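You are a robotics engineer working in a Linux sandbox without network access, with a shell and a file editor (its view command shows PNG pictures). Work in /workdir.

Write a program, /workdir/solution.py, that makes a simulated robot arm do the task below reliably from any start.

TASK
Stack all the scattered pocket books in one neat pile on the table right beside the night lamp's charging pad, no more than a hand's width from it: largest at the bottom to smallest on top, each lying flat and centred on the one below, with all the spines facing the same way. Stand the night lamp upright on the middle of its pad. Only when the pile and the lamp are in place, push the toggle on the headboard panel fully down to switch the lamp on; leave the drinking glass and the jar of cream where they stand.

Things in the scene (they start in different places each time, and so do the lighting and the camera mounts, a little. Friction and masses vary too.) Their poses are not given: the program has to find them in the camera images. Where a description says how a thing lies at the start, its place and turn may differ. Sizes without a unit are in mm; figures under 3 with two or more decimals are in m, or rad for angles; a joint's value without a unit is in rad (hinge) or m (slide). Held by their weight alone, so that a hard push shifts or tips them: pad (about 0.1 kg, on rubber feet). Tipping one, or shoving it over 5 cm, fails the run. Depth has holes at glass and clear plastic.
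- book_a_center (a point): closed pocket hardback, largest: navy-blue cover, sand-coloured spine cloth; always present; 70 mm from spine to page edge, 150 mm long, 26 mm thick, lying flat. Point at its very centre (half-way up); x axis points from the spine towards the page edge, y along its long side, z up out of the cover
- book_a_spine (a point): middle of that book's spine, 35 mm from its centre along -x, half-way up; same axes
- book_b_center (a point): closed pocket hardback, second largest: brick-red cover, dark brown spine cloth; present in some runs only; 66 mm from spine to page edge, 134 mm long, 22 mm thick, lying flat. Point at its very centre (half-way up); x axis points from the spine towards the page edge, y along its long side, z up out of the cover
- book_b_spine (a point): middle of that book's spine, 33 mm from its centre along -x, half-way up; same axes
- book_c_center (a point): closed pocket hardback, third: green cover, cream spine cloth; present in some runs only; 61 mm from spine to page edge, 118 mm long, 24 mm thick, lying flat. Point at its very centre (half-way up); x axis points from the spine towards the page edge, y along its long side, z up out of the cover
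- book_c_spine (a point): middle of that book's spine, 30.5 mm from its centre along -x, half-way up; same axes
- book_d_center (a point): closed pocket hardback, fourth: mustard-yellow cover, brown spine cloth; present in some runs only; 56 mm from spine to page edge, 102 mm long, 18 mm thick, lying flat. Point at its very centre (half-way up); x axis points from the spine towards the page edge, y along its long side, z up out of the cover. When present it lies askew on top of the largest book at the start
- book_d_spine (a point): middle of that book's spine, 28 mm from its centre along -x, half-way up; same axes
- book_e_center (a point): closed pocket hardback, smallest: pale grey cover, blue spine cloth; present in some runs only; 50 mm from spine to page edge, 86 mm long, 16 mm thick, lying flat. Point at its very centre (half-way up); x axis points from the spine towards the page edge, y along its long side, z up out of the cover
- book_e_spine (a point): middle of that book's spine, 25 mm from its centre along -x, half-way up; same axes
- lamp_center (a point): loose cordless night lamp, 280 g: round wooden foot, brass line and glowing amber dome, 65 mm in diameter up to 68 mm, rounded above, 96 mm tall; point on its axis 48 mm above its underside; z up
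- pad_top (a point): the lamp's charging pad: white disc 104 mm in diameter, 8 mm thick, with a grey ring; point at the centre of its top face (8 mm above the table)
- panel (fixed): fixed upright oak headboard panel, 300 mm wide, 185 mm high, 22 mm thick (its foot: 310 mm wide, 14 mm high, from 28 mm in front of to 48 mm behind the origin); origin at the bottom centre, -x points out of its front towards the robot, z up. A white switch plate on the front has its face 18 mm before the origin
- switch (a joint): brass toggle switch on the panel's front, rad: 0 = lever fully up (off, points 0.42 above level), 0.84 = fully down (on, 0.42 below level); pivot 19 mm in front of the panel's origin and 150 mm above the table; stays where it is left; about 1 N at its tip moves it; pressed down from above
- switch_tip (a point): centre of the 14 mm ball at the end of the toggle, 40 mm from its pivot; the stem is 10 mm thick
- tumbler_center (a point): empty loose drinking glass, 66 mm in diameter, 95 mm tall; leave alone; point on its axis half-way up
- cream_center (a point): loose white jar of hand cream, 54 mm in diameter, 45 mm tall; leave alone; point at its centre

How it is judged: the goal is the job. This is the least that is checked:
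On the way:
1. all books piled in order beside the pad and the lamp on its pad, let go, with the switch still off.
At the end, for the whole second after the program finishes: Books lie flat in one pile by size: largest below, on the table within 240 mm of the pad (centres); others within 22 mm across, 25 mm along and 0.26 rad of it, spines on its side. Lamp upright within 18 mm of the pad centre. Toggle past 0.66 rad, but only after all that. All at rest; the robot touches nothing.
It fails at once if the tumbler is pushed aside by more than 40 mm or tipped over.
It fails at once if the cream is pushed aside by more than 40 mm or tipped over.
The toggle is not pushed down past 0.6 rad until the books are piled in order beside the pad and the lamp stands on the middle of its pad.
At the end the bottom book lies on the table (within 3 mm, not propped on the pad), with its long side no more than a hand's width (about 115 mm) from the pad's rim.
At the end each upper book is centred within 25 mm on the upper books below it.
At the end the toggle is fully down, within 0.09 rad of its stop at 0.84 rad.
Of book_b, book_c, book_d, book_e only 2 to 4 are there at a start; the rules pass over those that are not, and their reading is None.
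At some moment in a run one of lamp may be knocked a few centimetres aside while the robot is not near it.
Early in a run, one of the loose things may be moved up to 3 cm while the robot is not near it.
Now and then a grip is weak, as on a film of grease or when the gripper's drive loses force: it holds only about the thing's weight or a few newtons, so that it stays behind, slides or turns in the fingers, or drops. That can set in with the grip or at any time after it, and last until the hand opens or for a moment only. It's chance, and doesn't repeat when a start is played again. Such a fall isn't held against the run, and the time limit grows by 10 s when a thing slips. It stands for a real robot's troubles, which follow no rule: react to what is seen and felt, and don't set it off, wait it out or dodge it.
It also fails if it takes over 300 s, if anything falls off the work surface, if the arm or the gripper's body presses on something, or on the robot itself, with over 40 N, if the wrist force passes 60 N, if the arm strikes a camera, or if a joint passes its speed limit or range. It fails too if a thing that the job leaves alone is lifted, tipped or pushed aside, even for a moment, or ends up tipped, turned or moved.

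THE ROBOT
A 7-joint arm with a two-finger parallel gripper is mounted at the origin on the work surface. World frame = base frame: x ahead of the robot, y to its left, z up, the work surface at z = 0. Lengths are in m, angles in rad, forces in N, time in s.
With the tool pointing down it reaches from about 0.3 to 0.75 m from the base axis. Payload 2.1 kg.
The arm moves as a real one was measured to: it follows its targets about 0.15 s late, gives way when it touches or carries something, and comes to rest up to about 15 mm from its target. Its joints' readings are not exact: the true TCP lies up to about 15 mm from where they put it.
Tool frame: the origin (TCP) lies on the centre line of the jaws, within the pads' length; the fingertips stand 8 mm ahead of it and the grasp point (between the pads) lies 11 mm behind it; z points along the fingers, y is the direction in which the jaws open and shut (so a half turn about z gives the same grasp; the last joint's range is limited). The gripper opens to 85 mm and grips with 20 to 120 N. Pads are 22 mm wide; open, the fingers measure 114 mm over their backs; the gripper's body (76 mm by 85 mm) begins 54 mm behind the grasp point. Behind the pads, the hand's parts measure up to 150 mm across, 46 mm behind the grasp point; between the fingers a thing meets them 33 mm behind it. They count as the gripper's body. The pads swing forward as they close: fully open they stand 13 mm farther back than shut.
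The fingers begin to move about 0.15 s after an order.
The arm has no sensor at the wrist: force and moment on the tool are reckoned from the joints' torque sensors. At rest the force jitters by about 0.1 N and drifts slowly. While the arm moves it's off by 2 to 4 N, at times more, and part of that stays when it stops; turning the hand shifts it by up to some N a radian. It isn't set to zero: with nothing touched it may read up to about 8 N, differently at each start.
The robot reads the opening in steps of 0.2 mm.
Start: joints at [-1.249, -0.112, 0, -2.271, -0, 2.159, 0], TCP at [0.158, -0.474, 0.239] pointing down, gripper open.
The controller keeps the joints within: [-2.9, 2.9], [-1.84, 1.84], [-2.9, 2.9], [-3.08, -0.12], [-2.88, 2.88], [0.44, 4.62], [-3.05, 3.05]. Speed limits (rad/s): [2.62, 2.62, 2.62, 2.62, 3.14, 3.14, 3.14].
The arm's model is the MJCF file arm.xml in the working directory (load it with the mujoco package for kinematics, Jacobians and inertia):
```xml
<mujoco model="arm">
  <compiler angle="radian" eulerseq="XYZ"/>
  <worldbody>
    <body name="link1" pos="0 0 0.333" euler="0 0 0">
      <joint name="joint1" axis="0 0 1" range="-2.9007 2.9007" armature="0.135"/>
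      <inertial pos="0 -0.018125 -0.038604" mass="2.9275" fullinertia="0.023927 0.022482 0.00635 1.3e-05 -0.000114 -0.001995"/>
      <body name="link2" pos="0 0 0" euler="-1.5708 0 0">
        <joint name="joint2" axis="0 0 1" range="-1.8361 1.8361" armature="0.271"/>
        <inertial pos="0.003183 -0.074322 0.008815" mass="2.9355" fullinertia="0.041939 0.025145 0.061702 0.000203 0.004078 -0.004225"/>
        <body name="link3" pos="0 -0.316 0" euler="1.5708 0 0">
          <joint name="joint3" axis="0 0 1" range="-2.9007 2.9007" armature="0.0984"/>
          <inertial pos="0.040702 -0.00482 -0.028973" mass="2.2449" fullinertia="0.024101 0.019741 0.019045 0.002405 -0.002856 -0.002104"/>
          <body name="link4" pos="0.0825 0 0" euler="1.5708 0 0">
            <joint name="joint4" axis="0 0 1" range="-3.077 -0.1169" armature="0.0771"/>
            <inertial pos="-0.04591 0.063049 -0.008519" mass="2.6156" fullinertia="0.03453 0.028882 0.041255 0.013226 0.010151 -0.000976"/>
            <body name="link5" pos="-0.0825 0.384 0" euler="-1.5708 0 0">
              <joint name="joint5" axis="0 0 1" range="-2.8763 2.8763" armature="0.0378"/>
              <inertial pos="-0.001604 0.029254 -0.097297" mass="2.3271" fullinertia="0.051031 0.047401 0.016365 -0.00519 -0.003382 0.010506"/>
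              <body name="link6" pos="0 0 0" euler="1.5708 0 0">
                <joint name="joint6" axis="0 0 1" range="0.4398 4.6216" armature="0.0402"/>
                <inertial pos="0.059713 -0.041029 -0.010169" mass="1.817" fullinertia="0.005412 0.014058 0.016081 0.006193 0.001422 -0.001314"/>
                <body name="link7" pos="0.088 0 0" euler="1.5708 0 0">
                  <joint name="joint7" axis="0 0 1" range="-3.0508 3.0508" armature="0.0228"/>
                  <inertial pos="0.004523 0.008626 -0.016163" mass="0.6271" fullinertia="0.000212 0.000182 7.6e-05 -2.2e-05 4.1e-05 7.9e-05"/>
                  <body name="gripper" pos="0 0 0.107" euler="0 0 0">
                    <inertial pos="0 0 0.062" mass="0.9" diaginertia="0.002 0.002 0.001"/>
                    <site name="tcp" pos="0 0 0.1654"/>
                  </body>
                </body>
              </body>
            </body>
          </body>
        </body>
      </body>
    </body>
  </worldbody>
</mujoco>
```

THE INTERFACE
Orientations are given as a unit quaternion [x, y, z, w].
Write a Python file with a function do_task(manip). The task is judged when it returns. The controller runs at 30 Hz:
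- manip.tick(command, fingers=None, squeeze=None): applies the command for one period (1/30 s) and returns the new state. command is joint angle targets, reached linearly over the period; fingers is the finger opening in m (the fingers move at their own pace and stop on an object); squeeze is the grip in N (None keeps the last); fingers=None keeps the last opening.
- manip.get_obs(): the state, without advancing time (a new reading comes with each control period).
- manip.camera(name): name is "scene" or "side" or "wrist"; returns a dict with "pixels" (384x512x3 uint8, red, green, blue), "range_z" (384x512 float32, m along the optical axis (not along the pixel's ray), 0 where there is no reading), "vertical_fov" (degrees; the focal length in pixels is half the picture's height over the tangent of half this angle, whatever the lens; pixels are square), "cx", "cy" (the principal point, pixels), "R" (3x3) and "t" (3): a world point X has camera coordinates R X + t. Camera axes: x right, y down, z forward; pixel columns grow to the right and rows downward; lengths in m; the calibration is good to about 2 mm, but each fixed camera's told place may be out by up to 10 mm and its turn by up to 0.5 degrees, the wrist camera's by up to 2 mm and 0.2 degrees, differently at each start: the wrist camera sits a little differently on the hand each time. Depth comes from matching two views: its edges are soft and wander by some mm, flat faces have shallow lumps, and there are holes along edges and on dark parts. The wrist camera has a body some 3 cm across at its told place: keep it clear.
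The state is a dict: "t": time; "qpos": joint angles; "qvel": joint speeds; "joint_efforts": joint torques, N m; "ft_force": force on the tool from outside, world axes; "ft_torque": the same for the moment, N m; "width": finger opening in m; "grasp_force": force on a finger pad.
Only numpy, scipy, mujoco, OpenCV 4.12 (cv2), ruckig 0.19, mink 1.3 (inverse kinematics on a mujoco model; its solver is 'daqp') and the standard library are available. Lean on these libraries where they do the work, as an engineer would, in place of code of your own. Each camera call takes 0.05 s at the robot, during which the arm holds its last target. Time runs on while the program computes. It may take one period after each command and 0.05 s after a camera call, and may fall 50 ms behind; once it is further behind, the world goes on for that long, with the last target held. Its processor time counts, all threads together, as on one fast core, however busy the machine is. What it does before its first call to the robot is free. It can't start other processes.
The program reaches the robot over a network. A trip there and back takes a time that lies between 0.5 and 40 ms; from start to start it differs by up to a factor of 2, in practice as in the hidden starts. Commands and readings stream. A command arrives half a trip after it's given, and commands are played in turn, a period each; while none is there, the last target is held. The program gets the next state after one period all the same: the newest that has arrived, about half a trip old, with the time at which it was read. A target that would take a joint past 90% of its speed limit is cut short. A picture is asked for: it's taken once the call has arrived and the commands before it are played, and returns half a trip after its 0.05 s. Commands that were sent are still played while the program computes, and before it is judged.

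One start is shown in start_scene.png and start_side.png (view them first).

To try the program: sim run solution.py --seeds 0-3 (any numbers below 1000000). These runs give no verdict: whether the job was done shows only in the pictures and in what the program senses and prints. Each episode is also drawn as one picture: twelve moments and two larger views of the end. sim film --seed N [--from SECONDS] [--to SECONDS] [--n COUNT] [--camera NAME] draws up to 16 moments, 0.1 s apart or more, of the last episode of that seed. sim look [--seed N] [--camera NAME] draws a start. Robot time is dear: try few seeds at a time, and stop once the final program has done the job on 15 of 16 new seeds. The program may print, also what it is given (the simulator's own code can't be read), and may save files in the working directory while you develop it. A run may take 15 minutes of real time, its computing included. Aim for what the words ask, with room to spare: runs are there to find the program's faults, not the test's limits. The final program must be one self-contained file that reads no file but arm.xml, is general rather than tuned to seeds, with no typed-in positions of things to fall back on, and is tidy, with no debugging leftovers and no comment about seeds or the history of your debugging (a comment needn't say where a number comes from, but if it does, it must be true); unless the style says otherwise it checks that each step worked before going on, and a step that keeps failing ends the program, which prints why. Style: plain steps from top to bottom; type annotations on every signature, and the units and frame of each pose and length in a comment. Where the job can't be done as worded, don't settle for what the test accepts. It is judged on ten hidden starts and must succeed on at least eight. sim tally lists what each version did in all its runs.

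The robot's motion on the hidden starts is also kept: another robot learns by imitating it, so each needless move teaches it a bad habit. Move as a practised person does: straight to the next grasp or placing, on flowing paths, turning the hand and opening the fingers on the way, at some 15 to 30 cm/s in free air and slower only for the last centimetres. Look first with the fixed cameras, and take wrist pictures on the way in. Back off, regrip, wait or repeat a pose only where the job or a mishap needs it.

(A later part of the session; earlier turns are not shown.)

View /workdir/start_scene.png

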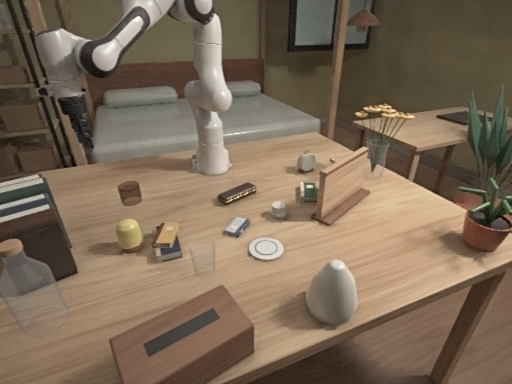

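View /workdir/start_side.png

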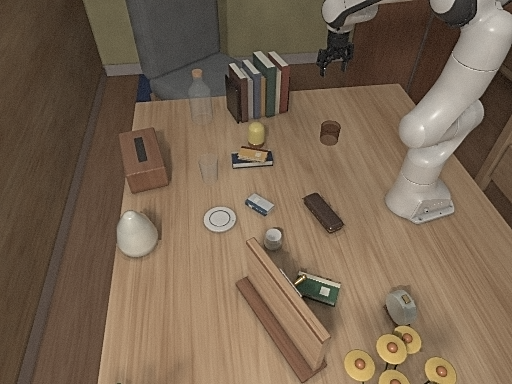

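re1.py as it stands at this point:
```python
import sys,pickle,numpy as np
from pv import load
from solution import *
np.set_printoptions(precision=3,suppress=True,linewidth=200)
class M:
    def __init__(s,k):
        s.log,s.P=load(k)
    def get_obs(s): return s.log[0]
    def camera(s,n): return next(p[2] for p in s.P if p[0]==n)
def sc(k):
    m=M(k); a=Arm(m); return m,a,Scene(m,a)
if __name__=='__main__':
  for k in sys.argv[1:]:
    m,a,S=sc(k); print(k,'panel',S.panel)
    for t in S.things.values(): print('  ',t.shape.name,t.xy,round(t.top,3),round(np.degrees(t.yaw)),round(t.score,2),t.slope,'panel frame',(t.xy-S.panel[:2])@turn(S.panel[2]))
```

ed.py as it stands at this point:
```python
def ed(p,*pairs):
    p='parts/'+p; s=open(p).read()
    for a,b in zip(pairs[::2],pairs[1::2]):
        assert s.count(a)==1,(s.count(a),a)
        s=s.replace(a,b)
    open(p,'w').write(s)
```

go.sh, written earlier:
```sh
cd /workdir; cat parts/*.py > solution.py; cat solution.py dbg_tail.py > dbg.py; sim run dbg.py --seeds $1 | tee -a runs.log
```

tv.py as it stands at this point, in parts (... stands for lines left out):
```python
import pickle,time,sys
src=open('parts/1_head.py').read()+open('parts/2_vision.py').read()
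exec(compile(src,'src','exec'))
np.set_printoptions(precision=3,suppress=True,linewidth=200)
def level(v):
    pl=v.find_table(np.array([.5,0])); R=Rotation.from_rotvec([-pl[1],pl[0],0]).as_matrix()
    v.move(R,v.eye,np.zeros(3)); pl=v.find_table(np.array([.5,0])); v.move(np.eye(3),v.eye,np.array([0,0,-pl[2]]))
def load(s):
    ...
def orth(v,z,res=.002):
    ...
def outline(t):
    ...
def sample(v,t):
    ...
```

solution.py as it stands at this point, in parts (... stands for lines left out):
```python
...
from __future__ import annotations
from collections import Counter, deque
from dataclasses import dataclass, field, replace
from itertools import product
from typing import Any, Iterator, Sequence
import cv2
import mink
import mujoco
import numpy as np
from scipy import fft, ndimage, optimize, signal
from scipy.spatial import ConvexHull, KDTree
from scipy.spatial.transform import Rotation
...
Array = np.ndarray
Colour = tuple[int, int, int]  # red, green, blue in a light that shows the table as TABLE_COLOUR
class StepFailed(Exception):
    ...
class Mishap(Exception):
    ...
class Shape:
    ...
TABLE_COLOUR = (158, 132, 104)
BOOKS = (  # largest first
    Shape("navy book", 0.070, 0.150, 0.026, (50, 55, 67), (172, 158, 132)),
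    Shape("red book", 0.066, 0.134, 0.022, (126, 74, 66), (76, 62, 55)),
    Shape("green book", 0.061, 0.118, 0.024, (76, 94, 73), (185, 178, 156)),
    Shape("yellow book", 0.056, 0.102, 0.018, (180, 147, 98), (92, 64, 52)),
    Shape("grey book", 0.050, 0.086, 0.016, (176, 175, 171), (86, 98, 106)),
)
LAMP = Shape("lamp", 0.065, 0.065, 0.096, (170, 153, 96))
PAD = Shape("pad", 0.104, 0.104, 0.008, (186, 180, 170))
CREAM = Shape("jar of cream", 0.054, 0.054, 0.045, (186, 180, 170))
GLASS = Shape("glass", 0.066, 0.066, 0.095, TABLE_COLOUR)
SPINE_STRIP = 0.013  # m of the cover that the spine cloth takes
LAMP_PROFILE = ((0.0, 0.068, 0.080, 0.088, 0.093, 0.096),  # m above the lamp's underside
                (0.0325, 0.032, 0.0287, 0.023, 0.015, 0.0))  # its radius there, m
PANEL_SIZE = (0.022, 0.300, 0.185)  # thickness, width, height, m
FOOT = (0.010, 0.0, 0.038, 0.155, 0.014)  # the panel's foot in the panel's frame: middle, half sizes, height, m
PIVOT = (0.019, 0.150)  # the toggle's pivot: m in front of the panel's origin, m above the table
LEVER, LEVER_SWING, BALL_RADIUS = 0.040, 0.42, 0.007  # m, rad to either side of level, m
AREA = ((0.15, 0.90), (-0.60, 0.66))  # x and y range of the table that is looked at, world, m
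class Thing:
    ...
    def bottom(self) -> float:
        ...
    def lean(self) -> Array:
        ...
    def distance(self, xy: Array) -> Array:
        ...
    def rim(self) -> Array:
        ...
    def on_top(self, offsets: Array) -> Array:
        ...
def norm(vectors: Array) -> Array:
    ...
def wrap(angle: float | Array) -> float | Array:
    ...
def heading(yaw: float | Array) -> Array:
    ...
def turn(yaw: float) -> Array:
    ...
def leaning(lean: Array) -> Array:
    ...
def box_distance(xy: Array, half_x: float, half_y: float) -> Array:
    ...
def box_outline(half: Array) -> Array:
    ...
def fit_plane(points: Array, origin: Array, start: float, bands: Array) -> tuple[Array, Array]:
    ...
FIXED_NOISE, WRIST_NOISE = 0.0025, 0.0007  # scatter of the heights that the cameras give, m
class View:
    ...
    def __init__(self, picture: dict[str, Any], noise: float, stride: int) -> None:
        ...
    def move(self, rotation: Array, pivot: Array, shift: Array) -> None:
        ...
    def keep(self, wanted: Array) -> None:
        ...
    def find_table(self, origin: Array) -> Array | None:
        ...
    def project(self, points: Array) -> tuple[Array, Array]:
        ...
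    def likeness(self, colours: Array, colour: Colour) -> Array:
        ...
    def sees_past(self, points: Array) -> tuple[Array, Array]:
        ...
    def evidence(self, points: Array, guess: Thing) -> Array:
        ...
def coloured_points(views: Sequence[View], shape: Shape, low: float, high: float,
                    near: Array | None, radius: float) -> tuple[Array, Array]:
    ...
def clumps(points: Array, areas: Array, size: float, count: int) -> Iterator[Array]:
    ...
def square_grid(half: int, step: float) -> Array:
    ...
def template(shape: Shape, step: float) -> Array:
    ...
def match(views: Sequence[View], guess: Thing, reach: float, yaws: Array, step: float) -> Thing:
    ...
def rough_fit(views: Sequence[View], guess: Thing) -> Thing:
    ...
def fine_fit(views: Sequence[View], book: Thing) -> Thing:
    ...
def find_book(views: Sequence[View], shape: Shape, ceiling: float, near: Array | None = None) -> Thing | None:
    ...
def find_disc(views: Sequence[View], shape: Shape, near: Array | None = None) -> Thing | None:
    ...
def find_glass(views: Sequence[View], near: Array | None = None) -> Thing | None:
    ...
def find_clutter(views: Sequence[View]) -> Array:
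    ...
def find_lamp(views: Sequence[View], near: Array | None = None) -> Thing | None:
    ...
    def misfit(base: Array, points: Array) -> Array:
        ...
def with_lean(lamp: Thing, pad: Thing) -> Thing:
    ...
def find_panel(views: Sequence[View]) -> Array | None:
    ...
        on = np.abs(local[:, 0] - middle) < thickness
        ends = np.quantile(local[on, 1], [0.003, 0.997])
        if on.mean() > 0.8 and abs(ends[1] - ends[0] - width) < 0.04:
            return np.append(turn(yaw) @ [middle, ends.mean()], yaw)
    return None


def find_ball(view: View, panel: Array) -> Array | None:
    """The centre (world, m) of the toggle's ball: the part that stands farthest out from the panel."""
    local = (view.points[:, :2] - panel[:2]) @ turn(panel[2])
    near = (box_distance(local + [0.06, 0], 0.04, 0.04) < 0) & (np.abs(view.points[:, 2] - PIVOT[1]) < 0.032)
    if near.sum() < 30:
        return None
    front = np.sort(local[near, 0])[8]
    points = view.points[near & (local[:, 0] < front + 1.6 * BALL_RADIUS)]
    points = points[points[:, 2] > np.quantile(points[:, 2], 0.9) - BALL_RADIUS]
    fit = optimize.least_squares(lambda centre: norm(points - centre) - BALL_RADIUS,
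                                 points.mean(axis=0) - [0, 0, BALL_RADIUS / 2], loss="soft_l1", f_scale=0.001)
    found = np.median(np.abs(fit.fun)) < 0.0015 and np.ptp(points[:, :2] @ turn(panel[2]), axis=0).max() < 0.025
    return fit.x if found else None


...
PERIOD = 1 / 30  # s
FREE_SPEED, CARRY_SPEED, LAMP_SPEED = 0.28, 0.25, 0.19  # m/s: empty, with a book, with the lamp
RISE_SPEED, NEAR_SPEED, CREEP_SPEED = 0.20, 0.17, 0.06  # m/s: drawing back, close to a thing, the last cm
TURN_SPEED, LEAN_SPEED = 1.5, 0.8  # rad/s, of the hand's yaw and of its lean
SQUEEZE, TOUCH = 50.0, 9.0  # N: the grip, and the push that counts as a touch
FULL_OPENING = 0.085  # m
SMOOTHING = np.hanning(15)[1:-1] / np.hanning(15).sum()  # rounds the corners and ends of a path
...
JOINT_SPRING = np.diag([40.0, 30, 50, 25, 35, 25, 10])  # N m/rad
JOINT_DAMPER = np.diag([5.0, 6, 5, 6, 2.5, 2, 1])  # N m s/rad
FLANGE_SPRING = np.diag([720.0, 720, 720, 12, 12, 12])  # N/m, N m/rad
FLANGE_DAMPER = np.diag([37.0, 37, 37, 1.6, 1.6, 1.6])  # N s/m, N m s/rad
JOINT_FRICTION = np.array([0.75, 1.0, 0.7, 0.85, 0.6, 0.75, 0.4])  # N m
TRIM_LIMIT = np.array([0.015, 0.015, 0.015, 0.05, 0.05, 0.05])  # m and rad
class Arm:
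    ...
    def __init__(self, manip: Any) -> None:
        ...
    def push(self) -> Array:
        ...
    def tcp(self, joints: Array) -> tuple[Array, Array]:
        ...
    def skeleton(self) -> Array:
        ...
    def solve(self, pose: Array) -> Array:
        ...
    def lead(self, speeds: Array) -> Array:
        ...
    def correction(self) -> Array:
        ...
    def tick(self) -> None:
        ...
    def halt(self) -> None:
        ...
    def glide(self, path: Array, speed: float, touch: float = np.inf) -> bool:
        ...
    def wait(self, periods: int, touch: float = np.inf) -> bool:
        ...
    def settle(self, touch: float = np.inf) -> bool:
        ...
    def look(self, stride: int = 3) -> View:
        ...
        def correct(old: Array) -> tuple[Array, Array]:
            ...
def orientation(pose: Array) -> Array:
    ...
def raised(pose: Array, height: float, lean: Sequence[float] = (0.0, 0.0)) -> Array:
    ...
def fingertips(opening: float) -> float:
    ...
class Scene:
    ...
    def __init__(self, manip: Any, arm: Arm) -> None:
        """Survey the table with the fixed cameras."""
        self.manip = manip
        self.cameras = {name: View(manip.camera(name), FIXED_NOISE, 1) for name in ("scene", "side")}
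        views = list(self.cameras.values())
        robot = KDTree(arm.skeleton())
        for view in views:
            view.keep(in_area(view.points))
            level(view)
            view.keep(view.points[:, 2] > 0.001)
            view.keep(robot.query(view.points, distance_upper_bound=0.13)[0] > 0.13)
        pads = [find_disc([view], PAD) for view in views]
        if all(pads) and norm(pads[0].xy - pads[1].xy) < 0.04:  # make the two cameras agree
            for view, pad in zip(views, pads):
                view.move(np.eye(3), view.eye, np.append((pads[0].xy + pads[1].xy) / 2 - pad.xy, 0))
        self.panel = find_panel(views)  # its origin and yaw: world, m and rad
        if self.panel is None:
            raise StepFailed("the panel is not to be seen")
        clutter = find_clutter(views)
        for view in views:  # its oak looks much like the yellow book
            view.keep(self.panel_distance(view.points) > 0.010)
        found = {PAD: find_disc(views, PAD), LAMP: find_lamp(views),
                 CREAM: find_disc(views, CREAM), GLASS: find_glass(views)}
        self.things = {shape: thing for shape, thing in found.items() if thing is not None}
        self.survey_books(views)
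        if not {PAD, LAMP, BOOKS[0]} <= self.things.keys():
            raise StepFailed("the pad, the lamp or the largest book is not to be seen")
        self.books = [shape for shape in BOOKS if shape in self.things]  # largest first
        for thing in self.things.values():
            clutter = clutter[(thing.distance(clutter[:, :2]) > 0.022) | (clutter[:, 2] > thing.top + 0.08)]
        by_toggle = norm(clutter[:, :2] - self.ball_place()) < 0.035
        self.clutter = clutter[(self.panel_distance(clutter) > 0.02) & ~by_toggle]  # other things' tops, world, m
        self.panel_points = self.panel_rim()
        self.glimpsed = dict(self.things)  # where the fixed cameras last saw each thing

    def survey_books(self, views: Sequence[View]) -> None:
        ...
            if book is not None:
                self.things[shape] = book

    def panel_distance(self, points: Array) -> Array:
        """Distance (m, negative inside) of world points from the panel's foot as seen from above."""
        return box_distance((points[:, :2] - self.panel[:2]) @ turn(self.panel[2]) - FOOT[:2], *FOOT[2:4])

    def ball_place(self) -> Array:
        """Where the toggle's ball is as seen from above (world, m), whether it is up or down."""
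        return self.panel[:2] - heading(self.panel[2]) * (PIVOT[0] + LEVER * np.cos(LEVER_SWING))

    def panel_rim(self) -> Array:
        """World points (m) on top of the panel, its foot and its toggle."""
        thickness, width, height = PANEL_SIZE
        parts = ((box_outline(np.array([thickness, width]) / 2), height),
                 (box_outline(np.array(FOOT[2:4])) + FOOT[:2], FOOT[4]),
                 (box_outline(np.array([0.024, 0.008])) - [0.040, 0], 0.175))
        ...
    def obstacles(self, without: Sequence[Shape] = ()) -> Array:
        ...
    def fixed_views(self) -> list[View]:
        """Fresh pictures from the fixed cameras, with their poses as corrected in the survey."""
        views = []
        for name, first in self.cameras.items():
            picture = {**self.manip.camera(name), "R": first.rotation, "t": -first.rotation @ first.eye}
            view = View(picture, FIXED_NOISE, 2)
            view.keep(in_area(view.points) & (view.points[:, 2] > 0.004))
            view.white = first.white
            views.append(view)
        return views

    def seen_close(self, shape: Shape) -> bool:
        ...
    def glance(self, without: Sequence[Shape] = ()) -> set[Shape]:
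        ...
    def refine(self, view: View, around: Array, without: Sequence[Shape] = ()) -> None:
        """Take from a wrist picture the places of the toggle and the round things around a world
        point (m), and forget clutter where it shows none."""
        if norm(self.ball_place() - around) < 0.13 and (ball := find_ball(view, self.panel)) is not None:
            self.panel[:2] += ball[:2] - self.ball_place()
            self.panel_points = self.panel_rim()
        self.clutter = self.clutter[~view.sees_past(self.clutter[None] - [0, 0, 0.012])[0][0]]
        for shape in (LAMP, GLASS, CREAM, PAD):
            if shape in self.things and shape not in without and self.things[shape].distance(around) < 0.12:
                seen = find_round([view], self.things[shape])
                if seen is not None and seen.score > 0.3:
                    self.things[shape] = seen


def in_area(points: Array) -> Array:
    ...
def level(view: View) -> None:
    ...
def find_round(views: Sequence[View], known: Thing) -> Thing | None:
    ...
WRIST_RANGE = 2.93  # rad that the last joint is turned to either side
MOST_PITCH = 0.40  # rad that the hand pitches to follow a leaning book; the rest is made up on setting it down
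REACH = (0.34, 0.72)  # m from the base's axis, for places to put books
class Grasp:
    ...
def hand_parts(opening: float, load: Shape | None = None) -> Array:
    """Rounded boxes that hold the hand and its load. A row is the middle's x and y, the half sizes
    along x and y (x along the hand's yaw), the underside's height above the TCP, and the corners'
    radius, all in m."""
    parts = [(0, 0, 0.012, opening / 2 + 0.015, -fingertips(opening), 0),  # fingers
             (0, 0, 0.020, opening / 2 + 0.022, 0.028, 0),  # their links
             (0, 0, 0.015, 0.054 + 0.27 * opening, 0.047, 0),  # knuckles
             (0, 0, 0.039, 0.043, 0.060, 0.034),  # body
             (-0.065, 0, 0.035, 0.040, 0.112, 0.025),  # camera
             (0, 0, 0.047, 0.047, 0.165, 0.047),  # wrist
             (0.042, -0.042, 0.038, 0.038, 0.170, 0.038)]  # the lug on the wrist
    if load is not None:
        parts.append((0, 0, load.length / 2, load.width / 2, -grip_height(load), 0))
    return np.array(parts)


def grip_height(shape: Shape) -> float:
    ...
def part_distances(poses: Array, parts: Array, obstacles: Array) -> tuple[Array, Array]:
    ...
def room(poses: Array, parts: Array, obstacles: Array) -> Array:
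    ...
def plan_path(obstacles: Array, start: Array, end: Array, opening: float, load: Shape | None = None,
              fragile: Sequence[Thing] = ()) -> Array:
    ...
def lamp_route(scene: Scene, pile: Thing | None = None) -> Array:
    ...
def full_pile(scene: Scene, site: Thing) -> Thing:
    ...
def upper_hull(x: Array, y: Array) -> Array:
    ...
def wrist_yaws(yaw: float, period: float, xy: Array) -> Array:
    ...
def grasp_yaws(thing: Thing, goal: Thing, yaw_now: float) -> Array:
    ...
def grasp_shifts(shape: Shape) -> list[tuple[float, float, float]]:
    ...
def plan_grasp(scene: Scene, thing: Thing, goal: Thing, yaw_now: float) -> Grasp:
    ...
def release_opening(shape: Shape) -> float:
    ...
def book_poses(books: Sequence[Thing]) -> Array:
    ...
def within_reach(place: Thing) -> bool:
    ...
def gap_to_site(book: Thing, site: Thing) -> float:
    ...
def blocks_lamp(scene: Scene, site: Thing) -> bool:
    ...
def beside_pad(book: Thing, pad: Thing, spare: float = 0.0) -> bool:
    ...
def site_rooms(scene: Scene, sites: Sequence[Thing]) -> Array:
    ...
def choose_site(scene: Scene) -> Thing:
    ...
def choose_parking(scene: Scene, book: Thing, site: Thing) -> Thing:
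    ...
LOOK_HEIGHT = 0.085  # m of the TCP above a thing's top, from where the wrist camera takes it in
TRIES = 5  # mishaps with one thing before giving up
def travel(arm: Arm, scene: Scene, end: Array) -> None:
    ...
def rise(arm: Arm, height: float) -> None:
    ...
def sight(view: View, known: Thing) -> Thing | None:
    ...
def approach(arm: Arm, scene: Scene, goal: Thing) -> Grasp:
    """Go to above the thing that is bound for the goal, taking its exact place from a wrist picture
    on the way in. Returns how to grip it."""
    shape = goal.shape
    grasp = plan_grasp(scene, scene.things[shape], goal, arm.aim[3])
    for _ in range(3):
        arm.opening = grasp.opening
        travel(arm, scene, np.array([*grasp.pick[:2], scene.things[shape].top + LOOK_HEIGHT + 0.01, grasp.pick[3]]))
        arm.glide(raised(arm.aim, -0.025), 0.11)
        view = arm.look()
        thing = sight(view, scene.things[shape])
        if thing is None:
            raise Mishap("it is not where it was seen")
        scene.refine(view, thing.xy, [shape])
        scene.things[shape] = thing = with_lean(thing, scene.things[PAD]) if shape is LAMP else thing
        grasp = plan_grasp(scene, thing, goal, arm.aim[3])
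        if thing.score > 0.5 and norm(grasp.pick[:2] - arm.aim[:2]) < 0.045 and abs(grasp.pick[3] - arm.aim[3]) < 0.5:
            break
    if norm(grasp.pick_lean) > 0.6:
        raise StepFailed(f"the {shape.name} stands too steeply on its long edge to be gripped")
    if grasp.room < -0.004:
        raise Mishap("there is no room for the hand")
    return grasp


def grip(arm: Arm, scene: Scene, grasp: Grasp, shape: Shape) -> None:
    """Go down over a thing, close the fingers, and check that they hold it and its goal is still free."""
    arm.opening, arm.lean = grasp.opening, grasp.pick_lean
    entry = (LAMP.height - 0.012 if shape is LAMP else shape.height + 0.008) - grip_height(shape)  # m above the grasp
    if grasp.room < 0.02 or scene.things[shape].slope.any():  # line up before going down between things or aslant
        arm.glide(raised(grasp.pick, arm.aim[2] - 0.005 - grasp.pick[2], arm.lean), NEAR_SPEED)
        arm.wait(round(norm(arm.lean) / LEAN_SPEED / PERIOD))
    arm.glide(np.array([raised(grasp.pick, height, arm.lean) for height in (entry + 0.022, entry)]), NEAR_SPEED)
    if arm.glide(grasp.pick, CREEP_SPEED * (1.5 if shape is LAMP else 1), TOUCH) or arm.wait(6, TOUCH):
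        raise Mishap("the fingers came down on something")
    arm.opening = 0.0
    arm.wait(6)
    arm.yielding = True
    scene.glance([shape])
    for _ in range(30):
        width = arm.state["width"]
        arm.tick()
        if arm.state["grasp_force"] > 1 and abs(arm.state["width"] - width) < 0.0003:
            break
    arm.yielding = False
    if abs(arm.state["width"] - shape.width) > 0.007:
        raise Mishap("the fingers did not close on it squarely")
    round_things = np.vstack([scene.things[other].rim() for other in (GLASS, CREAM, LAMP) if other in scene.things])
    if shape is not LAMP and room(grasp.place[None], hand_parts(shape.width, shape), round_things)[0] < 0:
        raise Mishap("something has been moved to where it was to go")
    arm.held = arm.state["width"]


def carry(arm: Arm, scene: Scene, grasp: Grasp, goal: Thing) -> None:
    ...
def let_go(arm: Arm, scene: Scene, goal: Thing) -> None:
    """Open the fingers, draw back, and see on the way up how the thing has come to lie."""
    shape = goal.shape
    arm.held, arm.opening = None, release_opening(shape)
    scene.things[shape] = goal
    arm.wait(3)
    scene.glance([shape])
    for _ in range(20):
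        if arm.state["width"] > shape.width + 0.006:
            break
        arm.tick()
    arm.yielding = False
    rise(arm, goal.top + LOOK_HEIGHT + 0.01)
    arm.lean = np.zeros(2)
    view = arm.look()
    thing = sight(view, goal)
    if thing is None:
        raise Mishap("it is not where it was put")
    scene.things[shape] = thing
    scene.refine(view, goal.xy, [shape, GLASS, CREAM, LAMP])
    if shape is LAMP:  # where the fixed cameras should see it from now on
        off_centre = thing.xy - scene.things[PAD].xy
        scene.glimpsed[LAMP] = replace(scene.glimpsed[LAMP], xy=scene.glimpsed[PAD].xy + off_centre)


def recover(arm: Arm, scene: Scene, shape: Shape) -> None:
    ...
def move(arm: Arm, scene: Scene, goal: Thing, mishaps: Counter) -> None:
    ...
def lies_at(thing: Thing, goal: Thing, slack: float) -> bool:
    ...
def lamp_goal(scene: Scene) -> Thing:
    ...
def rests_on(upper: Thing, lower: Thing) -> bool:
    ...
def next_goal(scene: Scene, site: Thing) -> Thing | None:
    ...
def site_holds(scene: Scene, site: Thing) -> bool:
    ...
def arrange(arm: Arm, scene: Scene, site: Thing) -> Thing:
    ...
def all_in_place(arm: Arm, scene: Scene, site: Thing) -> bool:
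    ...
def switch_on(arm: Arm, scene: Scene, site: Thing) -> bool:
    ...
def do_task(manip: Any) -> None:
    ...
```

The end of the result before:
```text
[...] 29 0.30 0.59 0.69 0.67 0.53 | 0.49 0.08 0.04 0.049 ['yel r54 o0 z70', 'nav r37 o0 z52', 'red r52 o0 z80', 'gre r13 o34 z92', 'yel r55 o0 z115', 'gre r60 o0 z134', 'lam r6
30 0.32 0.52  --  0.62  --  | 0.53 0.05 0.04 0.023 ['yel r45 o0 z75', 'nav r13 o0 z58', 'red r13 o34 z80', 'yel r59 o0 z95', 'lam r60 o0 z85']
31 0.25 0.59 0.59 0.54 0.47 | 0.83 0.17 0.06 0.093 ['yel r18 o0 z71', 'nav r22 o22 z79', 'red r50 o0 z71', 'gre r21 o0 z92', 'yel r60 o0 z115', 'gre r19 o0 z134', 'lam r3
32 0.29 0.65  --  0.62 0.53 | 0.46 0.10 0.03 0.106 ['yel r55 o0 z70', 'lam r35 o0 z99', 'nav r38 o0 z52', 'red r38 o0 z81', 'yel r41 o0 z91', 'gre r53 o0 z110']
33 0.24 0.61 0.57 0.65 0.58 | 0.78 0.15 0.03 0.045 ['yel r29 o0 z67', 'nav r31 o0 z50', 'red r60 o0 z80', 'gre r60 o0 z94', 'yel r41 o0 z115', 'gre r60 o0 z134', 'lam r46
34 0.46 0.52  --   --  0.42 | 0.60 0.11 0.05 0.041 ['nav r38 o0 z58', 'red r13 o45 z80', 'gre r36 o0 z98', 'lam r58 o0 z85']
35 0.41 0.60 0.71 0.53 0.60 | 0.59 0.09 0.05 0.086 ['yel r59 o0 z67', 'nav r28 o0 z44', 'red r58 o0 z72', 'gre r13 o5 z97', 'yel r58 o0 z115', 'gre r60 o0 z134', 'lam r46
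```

```bash
cd /workdir; export OPENBLAS_NUM_THREADS=1; cat >> re1.py <<'E'
def view(a,p,stride=3):
    n,t,c,q,o=p; v=View(c,WRIST_NOISE,stride); old=a.tcp(q)[0]; new=a.tcp(q+o)[0]; v.move(new[:3,:3]@old[:3,:3].T,old[:3,3],new[:3,3]-old[:3,3]); v.find_table(new[:2,3]); return v
E
python - <<'E'
from re1 import *
import glob,os
m,a,S=sc('21680'); panel=S.panel
for p in [p for p in m.P if p[0]=='wrist' and p[1]>31][:4]:
  for st in (3,1):
    v=view(a,p,st)
    local = (v.points[:, :2] - panel[:2]) @ turn(panel[2])
    near = (box_distance(local + [0.06, 0], 0.04, 0.04) < 0) & (np.abs(v.points[:, 2] - PIVOT[1]) < 0.032)
    front = np.sort(local[near, 0])[8]
    pts = v.points[near & (local[:, 0] < front + 1.6 * BALL_RADIUS)]
    P = pts[pts[:, 2] > np.quantile(pts[:, 2], 0.9) - BALL_RADIUS]
    print(near.sum(),front,len(pts),len(P),np.ptp(P[:,:2]@turn(panel[2]),axis=0),np.quantile(pts[:,2],[0,.1,.5,.9,1]))
    fit = optimize.least_squares(lambda centre: norm(P - centre) - BALL_RADIUS, P.mean(axis=0) - [0, 0, BALL_RADIUS / 2], loss="soft_l1", f_scale=0.001)
    print('   ',fit.x,np.median(abs(fit.fun)))
for f in sorted(glob.glob('data/run_*.pkl'),key=os.path.getmtime)[-14:]:
    _,P=load(f[9:-4]); n,t,c,q,o=next(p for p in P if p[0]=='wrist')
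    T=a.tcp(q)[0]; e=-np.array(c['R']).T@c['t']; print((e-T[:3,3])@T[:3,:3],end=' ')
E
```

```text
313 -0.06217822464463144 87 74 [0.02 0.05] [0.148 0.16  0.168 0.171 0.179]
    [0.516 0.389 0.164] 0.00047268126049449964
2798 -0.06877555750403803 437 379 [0.013 0.05 ] [0.154 0.161 0.168 0.17  0.181]
    [0.517 0.39  0.164] 0.0005033878783301032
276 -0.06144833904463657 80 68 [0.018 0.038] [0.155 0.162 0.168 0.17  0.181]
    [0.516 0.389 0.164] 0.00046423456197862856
2537 -0.06277785912541321 672 571 [0.016 0.048] [0.134 0.161 0.168 0.17  0.182]
    [0.516 0.39  0.164] 0.0004187458204258218
312 -0.061200185211658695 82 67 [0.016 0.037] [0.147 0.161 0.168 0.171 0.18 ]
    [0.516 0.39  0.164] 0.00045754586498538037
2846 -0.06699552418603516 542 445 [0.013 0.051] [0.146 0.161 0.168 0.171 0.182]
    [0.516 0.39  0.164] 0.0004872676815018632
304 -0.06113577861439063 80 67 [0.014 0.034] [0.141 0.159 0.168 0.17  0.176]
    [0.516 0.39  0.164] 0.00046164341138484576
2721 -0.06544926296105791 583 497 [0.014 0.047] [0.146 0.162 0.169 0.171 0.182]
    [0.516 0.389 0.164] 0.00047928657997230693
[-0.08   0.018 -0.135] [-0.08   0.018 -0.135] [-0.08   0.018 -0.135] [-0.08   0.018 -0.135] [-0.08   0.018 -0.135] [-0.08   0.018 -0.135] [-0.08   0.018 -0.135] [-0.08   0.018 -0.135] [-0.08   0.018 -0.135] [-0.08   0.018 -0.135] [-0.08   0.018 -0.135] [-0.08   0.018 -0.135]
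```

```bash
cd /workdir; export OPENBLAS_NUM_THREADS=1; cp solution.py prev.py; python - <<'E'
from ed import ed
ed('2_vision.py','''    found = np.median(np.abs(fit.fun)) < 0.0015 and np.ptp(points[:, :2] @ turn(panel[2]), axis=0).max() < 0.025
    return fit.x if found else None
''','''    half, most = np.quantile(np.abs(fit.fun), [0.5, 0.8])  # misfit that so many points stay within, m
    return fit.x if half < 0.0015 and most < 0.003 else None
''')
ed('4_world.py','(-0.065, 0, 0.035, 0.040, 0.112, 0.025)','(-0.070, -0.018, 0.036, 0.026, 0.112, 0.026)')
ed('5_task.py','''    if thing is None:
        views = scene.fixed_views()
        thing = find_lamp(views) if shape is LAMP else find_book(views, shape, 0.13)
    if thing is None:
''','''    if thing is None:
        views = scene.fixed_views()
        thing = find_lamp(views) if shape is LAMP else find_book(views, shape, 0.13)
    if thing is None and shape in BOOKS[1:] and not scene.seen_close(shape) and scene.things[shape].score < 0.42:
        print(f"{shape.name}: the survey's weak match was something else")
        scene.clutter = np.vstack([scene.clutter, scene.things.pop(shape).rim()])
        scene.books.remove(shape)
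        return
    if thing is None:
''')
ed('4_world.py','''            view.keep(in_area(view.points) & (view.points[:, 2] > 0.004))
''','''            view.keep(in_area(view.points) & (view.points[:, 2] > 0.004))
            view.keep(self.panel_distance(view.points) > 0.010)
''')
E
cat parts/*.py > solution.py
python - <<'E'
from re1 import *
import glob,os,prev
for f in sorted(glob.glob('data/run_*.pkl'),key=os.path.getmtime)[-14:]:
    try: m,a,S=sc(f[9:-4])
    except Exception as e: print(f,e); continue
    print(f,S.ball_place())
    for p in m.P:
        if p[0]=='wrist' and norm(a.tcp(p[3])[0][:2,3]-S.ball_place())<.16:
            o=[]
            for st in (3,1):
                v=view(a,p,st); o+=[find_ball(v,S.panel)]
            print('    ',round(p[1],1),*o,prev.find_ball(v,S.panel))
E
```

```text
data/run_669085.pkl [0.516 0.421]
     26.6 [0.493 0.378 0.148] [0.493 0.378 0.148] None
     42.1 [0.507 0.425 0.162] [0.507 0.425 0.162] [0.507 0.425 0.162]
     44.0 [0.509 0.426 0.134] [0.509 0.426 0.134] [0.509 0.426 0.134]
data/run_866993.pkl [0.528 0.398]
     38.5 [0.523 0.405 0.163] [0.523 0.405 0.163] [0.523 0.405 0.163]
     40.4 [0.525 0.406 0.135] [0.524 0.406 0.134] [0.524 0.406 0.134]
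data/run_38370.pkl [0.525 0.392]
     26.6 None None None
     41.5 [0.523 0.39  0.165] [0.523 0.39  0.165] [0.523 0.39  0.165]
     43.9 [0.525 0.39  0.145] [0.524 0.391 0.133] [0.524 0.391 0.133]
data/run_957036.pkl [0.516 0.365]
     3.9 None None None
     8.9 None [0.464 0.376 0.144] [0.464 0.376 0.144]
     37.9 [0.517 0.363 0.165] [0.517 0.363 0.165] [0.517 0.363 0.165]
     40.4 [0.517 0.365 0.134] [0.517 0.365 0.133] [0.517 0.365 0.133]
data/run_147382.pkl [0.554 0.321]
     14.2 None None None
     44.3 [0.553 0.318 0.166] [0.553 0.318 0.166] [0.553 0.318 0.166]
     46.7 [0.554 0.318 0.134] [0.553 0.318 0.133] [0.553 0.318 0.133]
data/run_603731.pkl [0.498 0.38 ]
     43.9 [0.496 0.388 0.167] [0.496 0.388 0.166] [0.496 0.388 0.166]
     46.2 [0.496 0.389 0.135] [0.495 0.389 0.134] [0.495 0.389 0.134]
data/run_715955.pkl [0.485 0.363]
     53.5 [0.487 0.35  0.163] [0.487 0.35  0.163] [0.487 0.35  0.163]
     55.8 [0.488 0.353 0.134] [0.487 0.353 0.133] [0.487 0.353 0.133]
data/run_851923.pkl [0.563 0.371]
     54.2 [0.562 0.365 0.166] [0.562 0.365 0.166] [0.562 0.365 0.166]
     56.6 [0.564 0.365 0.134] [0.563 0.365 0.134] [0.563 0.365 0.134]
data/run_564650.pkl [0.463 0.356]
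     4.0 [0.462 0.351 0.165] [0.463 0.352 0.166] [0.463 0.352 0.166]
     4.9 [0.461 0.354 0.165] [0.462 0.354 0.165] [0.462 0.354 0.165]
data/run_954598.pkl [0.563 0.384]
     29.2 [0.555 0.381 0.163] [0.555 0.381 0.163] [0.555 0.381 0.163]
     31.7 [0.558 0.383 0.134] [0.557 0.383 0.134] [0.557 0.383 0.134]
data/run_808654.pkl [0.462 0.375]
     19.0 None None None
     33.0 [0.464 0.375 0.164] [0.464 0.375 0.164] [0.464 0.375 0.164]
     35.5 [0.465 0.377 0.134] [0.465 0.376 0.134] [0.465 0.376 0.134]
data/run_21680.pkl [0.519 0.386]
     31.8 [0.516 0.389 0.164] [0.517 0.39  0.164] None
     32.8 [0.516 0.389 0.164] [0.516 0.39  0.164] None
     33.1 [0.516 0.39  0.164] [0.516 0.39  0.164] None
     34.1 [0.516 0.39  0.164] [0.516 0.389 0.164] None
     34.4 [0.516 0.389 0.164] [0.516 0.389 0.164] None
     35.4 [0.515 0.389 0.164] [0.515 0.389 0.164] None
     35.7 [0.516 0.389 0.164] [0.516 0.389 0.164] None
     36.7 [0.516 0.389 0.164] [0.516 0.389 0.164] None
     37.0 [0.516 0.388 0.164] [0.516 0.389 0.164] None
     38.0 [0.516 0.39  0.164] [0.516 0.389 0.164] None
     38.3 [0.516 0.389 0.164] [0.516 0.389 0.164] None
```

```bash
cd /workdir; export OPENBLAS_NUM_THREADS=1; python - <<'E'
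from ed import ed
ed('2_vision.py','''    return fit.x if half < 0.0015 and most < 0.003 else None
''','''    in_place = norm(fit.x[:2] - ball_place(panel)) < 0.025
    return fit.x if in_place and half < 0.0015 and most < 0.003 else None
''','''def find_ball(''','''def ball_place(panel: Array) -> Array:
    """Where the toggle's ball should be as seen from above (world, m), whether it is up or down."""
    return panel[:2] - heading(panel[2]) * (PIVOT[0] + LEVER * np.cos(LEVER_SWING))


def find_ball(''')
ed('4_world.py','''    def ball_place(self) -> Array:
        """Where the toggle's ball is as seen from above (world, m), whether it is up or down."""
        return self.panel[:2] - heading(self.panel[2]) * (PIVOT[0] + LEVER * np.cos(LEVER_SWING))

''','')
ed('5_task.py','''        travel(arm, scene, np.array([*grasp.pick[:2], scene.things[shape].top + LOOK_HEIGHT + 0.01, grasp.pick[3]]))
''','''        height = scene.things[shape].top + LOOK_HEIGHT + 0.01
        if norm(grasp.pick[:2] - ball_place(scene.panel)) < 0.10:  # see the toggle before going down beside it
            height = max(height, PANEL_SIZE[2] + 0.035)
        travel(arm, scene, np.array([*grasp.pick[:2], height, grasp.pick[3]]))
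''','''    if grasp.room < 0.02 or scene.things[shape].slope.any():  # line up before going down between things or aslant
''','''    tight = grasp.room < max(0.02, norm(grasp.pick[:2] - arm.aim[:2]) + 0.008)
    if tight or scene.things[shape].slope.any():  # line up before going down between things or aslant
''')
E
sed -i 's/self\.ball_place()/ball_place(self.panel)/g' parts/4_world.py; cat parts/*.py > solution.py; awk 'length>120{print FNR": "$0}' solution.py; bash go.sh 101-102
```

```text
seed 101: ran (32.81 s, 0.53 s of it while the program computed)
  peaks (forces smoothed over 0.04 s; joint_speed as a share of its limit): {'wrist_N': 14.02, 'joint_speed': 0.69}
  printed:
    done: the books are piled, the lamp is on its pad and the toggle is down
      0.5 next_goal --> navy b (491,68) z26.0 y156.0 s0.00
      3.3 sight navy b (512,123) z26.1 y104.0 s0.88 d(-2,-4,0.1) -1.0deg
      4.8 grip w68.7 F57 room38 off0 err[ 0  1 -1  4  2  0]
      6.4 carry push[ 1.7 -2.1  1.3] err[  0   0  -2   3  -1 -11]
      7.4 sight navy b (492,68) z26.0 y156.0 s0.79 d(1,0,0.0) -0.0deg
      7.4 next_goal --> red bo (492,68) z48.0 y156.0 s0.00
      8.6 sight red bo (432,256) z22.0 y-94.0 s0.86 d(-1,-1,0.0) 2.0deg
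      8.6 find_ball None exp [463. 356.]
     10.0 grip w64.6 F55 room15 off0 err[ 0  0 -2  1  3 -3]
     12.1 carry push[-6.4  1.2 15.6] err[ 2 -2  2  1 -9  8]
     13.0 sight red bo (489,69) z48.0 y155.0 s0.87 d(-2,1,0.0) -1.0deg
     13.0 next_goal --> grey b (492,68) z64.0 y156.0 s0.00
     14.3 sight grey b (411,-187) z16.1 y-112.0 s0.92 d(-1,-4,0.1) 2.0deg
     15.6 grip w48.2 F51 room60 off0 err[ 0  0 -2 -2  2 11]
     17.7 carry push[1.1 1.4 3.3] err[ 0  1 -2 -1 -7  5]
     18.6 sight grey b (490,68) z64.1 y156.0 s0.89 d(-1,-0,0.1) 0.0deg
     18.6 next_goal --> lamp (625,6) z104.0 y0.0 s0.00
     20.5 sight lamp (486,-356) z97.3 y0.0 s1.00 d(-2,-3,3.4) 0.0deg
     21.9 grip w62.9 F55 room60 off0 err[ 0  1 -2  1  0  3]
     25.0 carry push[-3.   0.3  9.3] err[ 0  0 -1  2 -5  1]
     26.0 sight lamp (624,7) z106.0 y0.0 s1.00 d(-1,0,2.0) 0.0deg
     26.0 next_goal --> None
     28.2 find_ball [462.1 352.9 164.5] exp [463. 356.]
     28.9 next_goal --> None
     30.6 find_ball [464.2 353.9 134.8] exp [463. 356.]
     31.1 next_goal --> None
    offsets [  0.  10.   2.  -5.   8. -13.  -0.] t 31.1333
    END moved [('glass', [0.0, 0.0]), ('jar o', [0.0, 0.0]), ('pad', [2.0, 2.0])] lamp-pad [-1. -0.]
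    key 564650
seed 102: ran (51.4 s, 0.68 s of it while the program computed)
  peaks (forces smoothed over 0.04 s; joint_speed as a share of its limit): {'wrist_N': 14.37, 'joint_speed': 0.62}
  printed:
    done: the books are piled, the lamp is on its pad and the toggle is down
      0.7 next_goal --> yellow (453,-40) z18.0 y16.5 s0.00
      2.2 sight yellow (370,-266) z43.7 y80.0 s0.87 d(-7,-1,-0.7) -1.0deg
      3.5 grip w54.6 F53 room60 off0 err[-1  1 -1  2  0  0]
      5.2 carry push[-10.9   2.2  28.4] err[ 1  2  3  2 -6 19]
      6.1 sight yellow (451,-41) z18.0 y15.0 s0.86 d(-2,-2,0.0) -1.5deg
      6.2 next_goal --> navy b (673,-73) z26.0 y312.0 s0.00
      7.4 sight navy b (356,-256) z26.0 y80.0 s0.87 d(-7,7,0.0) -175.0deg
      8.8 grip w68.9 F57 room24 off0 err[0 0 0 2 1 0]
     11.6 carry push[-1.7 -0.9  3.6] err[ 1  0 -2  2 -4  7]
     12.6 sight navy b (672,-70) z26.0 y-48.0 s0.88 d(-1,3,0.0) -0.0deg
     12.6 next_goal --> red bo (672,-70) z48.0 y-48.0 s0.00
     13.9 sight red bo (497,134) z22.0 y-42.0 s0.85 d(1,6,0.0) 0.0deg
     15.3 grip w64.6 F56 room15 off0 err[ 0  0 -2  0  1 -3]
     17.2 carry push[-7.1  1.1 13.3] err[ 0 -1  2 -2 -6  0]
     18.1 sight red bo (672,-66) z47.9 y-48.0 s0.87 d(-0,4,-0.1) 0.0deg
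     18.1 next_goal --> green  (672,-70) z72.0 y-48.0 s0.00
     19.1 sight green  (507,-140) z24.0 y111.0 s0.86 d(1,1,0.0) 0.0deg
     20.5 grip w59.8 F55 room7 off5 err[-1  0 -1 -3 -1  4]
     23.9 carry push[-0.8 -0.   1.8] err[  0   1  -2  -3  -5 -21]
     24.8 sight green  (672,-71) z71.9 y-47.0 s0.88 d(-0,-1,-0.1) 1.0deg
     24.8 next_goal --> yellow (672,-70) z90.0 y-48.0 s0.00
     26.0 sight yellow (456,-44) z18.0 y16.0 s0.79 d(5,-3,0.0) 1.0deg
     27.3 grip w54.5 F53 room60 off0 err[ 0  1 -2  3 -1  5]
     29.2 carry push[ 0.9 -0.9  3.9] err[  0   1  -4   7  -1 -14]
     30.2 sight yellow (673,-70) z89.9 y-47.0 s0.85 d(1,-0,-0.1) 1.0deg
     30.2 next_goal --> grey b (672,-70) z106.0 y-48.0 s0.00
     32.1 sight grey b (481,354) z16.0 y-148.0 s0.89 d(-2,7,-0.8) -1.0deg
     32.1 find_ball [515.3 390.5 163.3] exp [519. 386.]
     34.0 grip w48.7 F51 room11 off33 err[ 0  0 -2 -1  3 -2]
     36.8 carry push[-1.1  0.1  4.3] err[  1  -2  -4  -6  -8 -13]
     37.7 sight grey b (668,-68) z105.9 y-53.0 s0.91 d(-4,2,-0.1) -5.0deg
     37.7 next_goal --> lamp (606,42) z104.0 y0.0 s0.00
     39.4 sight lamp (512,-381) z96.9 y0.0 s0.99 d(2,3,2.9) 0.0deg
     40.9 grip w62.9 F56 room32 off0 err[-1  0 -2 -1  2  0]
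     44.0 carry push[-9.1  2.3 29.7] err[ 0  0  1  2 -7  0]
     45.1 sight lamp (606,40) z105.1 y0.0 s1.00 d(0,-2,1.1) 0.0deg
     45.1 next_goal --> None
     46.8 find_ball [515.6 387.6 163.5] exp [515. 391.]
     47.5 next_goal --> None
     49.2 find_ball [517.7 388.5 133.9] exp [515. 391.]
     49.7 next_goal --> None
    offsets [  0.   9.   3.  -3.   7. -16.   0.] t 49.7333
    END moved [('glass', [0.0, 0.0]), ('jar o', [-6.0, 2.0]), ('pad', [4.0, 2.0])] lamp-pad [ 2. -5.]
    key 21680
seed 101 drawn, picture: /workdir/pics/film_56_101.png
seed 102 drawn, picture: /workdir/pics/film_56_102.png
2 run
```

```bash
cd /workdir; export OPENBLAS_NUM_THREADS=1; cat > mv.py <<'E'
# per-camera first-vs-last picture comparison round the glass and the jar
from re1 import *
import cv2
I=[]
for k in sys.argv[1:]:
    m,a,S=sc(k); row=[]
    for sh in (CREAM,GLASS):
        t=S.things[sh]
        for n in ('scene','side'):
            P=[p for p in m.P if p[0]==n]; u=S.cameras[n].project(np.append(t.xy,t.top/2))[0].round().astype(int)
            cr=[cv2.resize(cv2.getRectSubPix(p[2]['pixels'][...,::-1].copy(),(56,56),tuple(map(float,u))),None,fx=3,fy=3,interpolation=2) for p in (P[0],P[-1])]
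            g=[cv2.cvtColor(c,6) for c in cr]
            row+= [cr[1],np.dstack([g[0],g[0],g[1]])]
    r=np.hstack(row); cv2.putText(r,k,(3,12),0,.45,(0,255,255)); I.append(r)
cv2.imwrite('m.png',np.vstack(I))
E
python mv.py 21680 954598 808654 564650
```

View /workdir/m.png

View /workdir/pics/film_56_102.png

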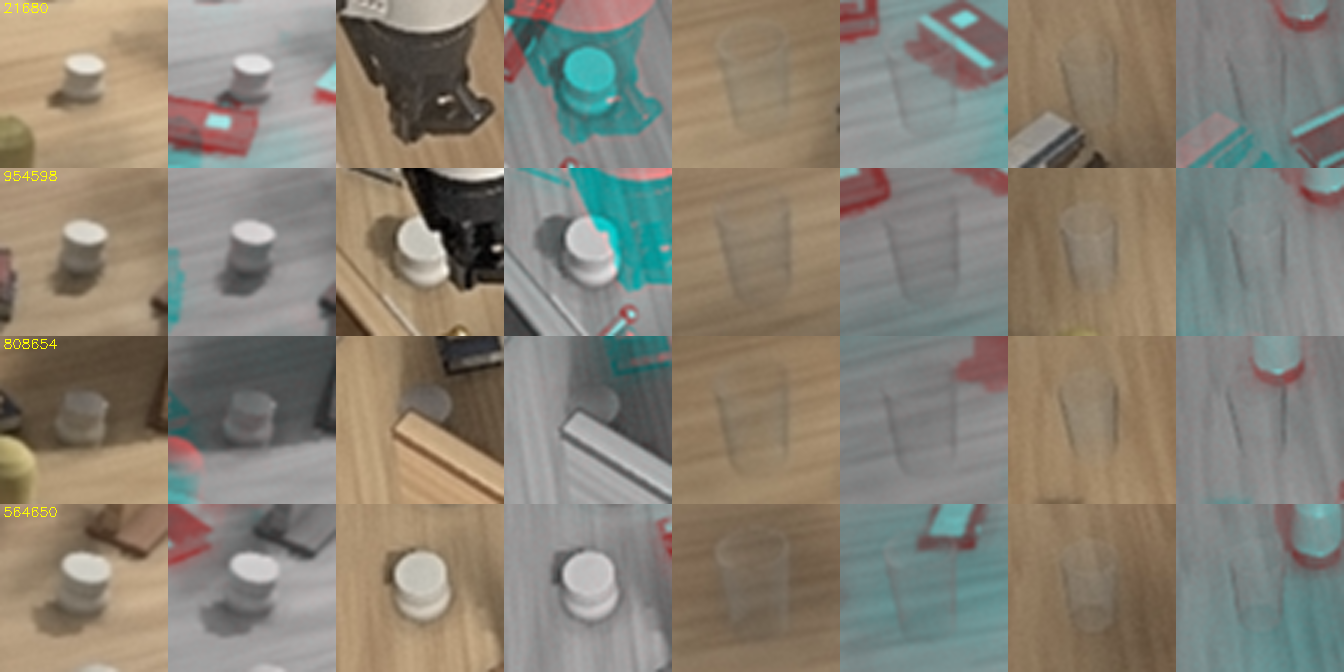

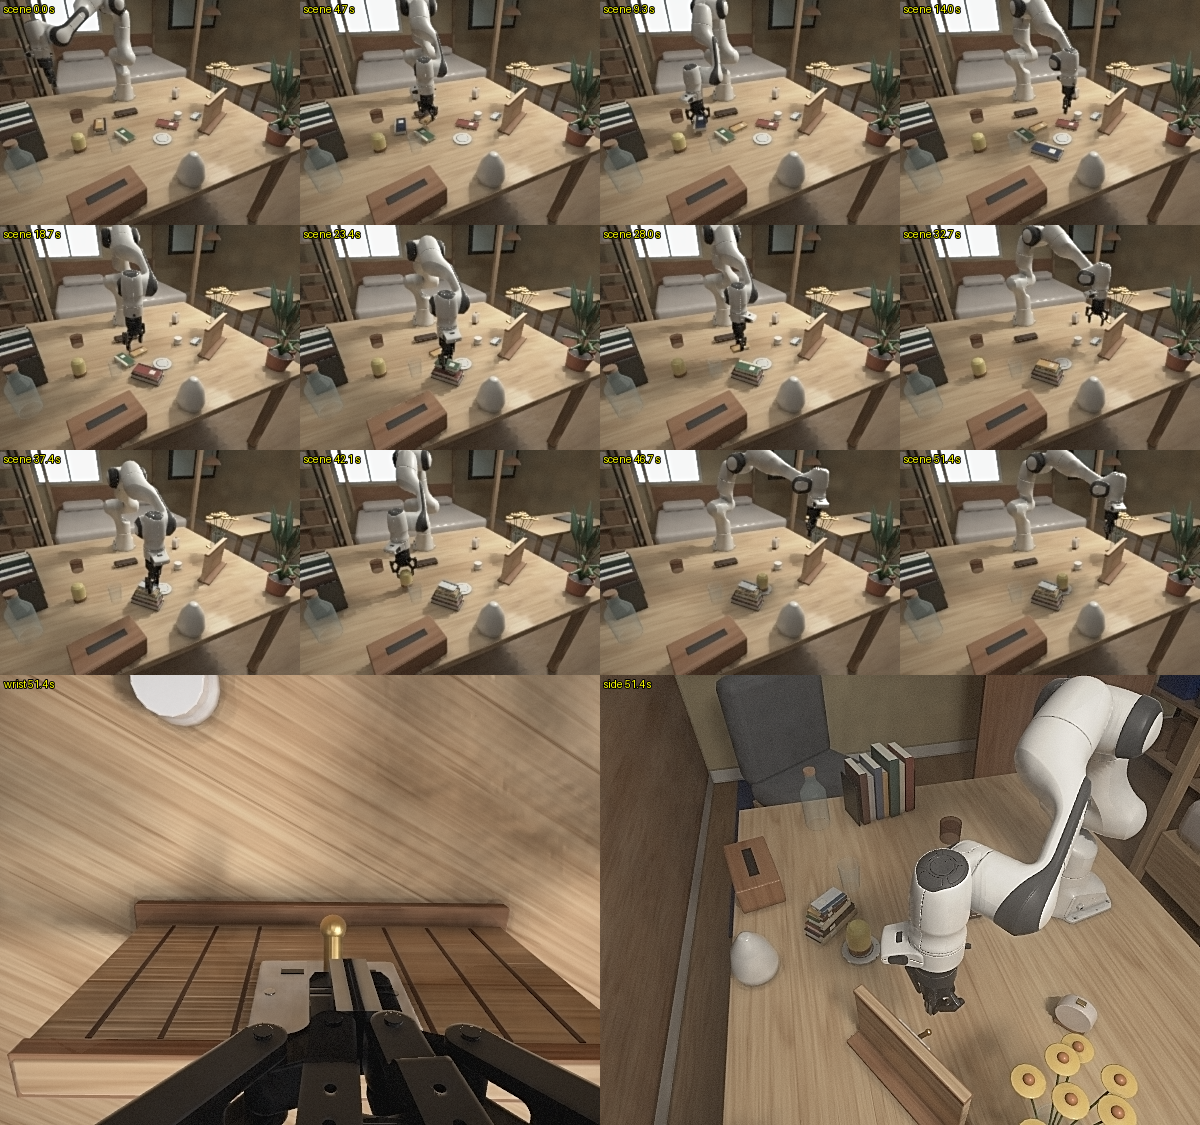

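```bash
cd /workdir; cat cap.py; ls data | head -80 | tr '\n' ' '; sim tally | tail -30
```

```text
import pickle, time, os, numpy as np
def do_task(manip):
    o=manip.get_obs()
    d={n:manip.camera(n) for n in ("scene","side","wrist")}
    d2={n:manip.camera(n) for n in ("scene","side")}
    d['obs']=o; d['again']=d2
    k=len([f for f in os.listdir('data') if f.startswith('cap')])
    name=f"data/cap_{abs(hash(float(d['scene']['t'][0])))%10**8}.pkl"
    pickle.dump(d,open(name,'wb'))
    print(name,o, manip.get_obs()['t'])
    for n in ("scene","side","wrist"):
        c=d[n]; print(n,c['vertical_fov'],c['cx'],c['cy'],-c['R'].T@c['t'],c['R'].round(3).tolist(), c.keys())
exp1.pkl run_147382.pkl run_21680.pkl run_38370.pkl run_564650.pkl run_603731.pkl run_669085.pkl run_715955.pkl run_808654.pkl run_851923.pkl run_866993.pkl run_954598.pkl run_957036.pkl s0.pkl s1.pkl s10.pkl s11.pkl s12.pkl s13.pkl s14.pkl s15.pkl s16.pkl s17.pkl s18.pkl s19.pkl s2.pkl s20.pkl s21.pkl s22.pkl s23.pkl s24.pkl s25.pkl s26.pkl s27.pkl s28.pkl s29.pkl s3.pkl s30.pkl s31.pkl s32.pkl s33.pkl s34.pkl s35.pkl s4.pkl s5.pkl s6.pkl s7.pkl s8.pkl s9.pkl version 1, cap.py: 36 runs, on seeds 0-35; peak wrist force 0 N, highest fall 0 mm, largest shift of a thing to be left alone 0 mm
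version 2, exp1.py: 1 runs, on seeds 0; peak wrist force 16 N, highest fall 0 mm, largest shift of a thing to be left alone 0 mm
version 3, dbg.py: 1 runs, on seeds 0; peak wrist force 12 N, highest fall 0 mm, largest shift of a thing to be left alone 0 mm
version 4, dbg.py: 1 runs, on seeds 0; peak wrist force 12 N, highest fall 0 mm, largest shift of a thing to be left alone 0 mm
version 5, dbg.py: 4 runs, on seeds 1-4; peak wrist force 17 N, highest fall 1 mm, largest shift of a thing to be left alone 2 mm
version 6, dbg.py: 4 runs, on seeds 1,11,14,20; peak wrist force 15 N, highest fall 1 mm, largest shift of a thing to be left alone 2 mm
version 7, drop.py: 1 runs, on seeds 3; peak wrist force 14 N, highest fall 62 mm, largest shift of a thing to be left alone 0 mm
version 8, drop.py: 1 runs, on seeds 7; peak wrist force 11 N, highest fall 29 mm, largest shift of a thing to be left alone 0 mm
version 9, drop.py: 1 runs, on seeds 7; peak wrist force 11 N, highest fall 23 mm, largest shift of a thing to be left alone 0 mm
version 10, dbg.py: 4 runs, on seeds 100-103; peak wrist force 15 N, highest fall 0 mm, largest shift of a thing to be left alone 0 mm
version 11, dbg.py: 2 runs, on seeds 101-102; peak wrist force 14 N, highest fall 0 mm, largest shift of a thing to be left alone 0 mm
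The program as it stands hasn't run.
```

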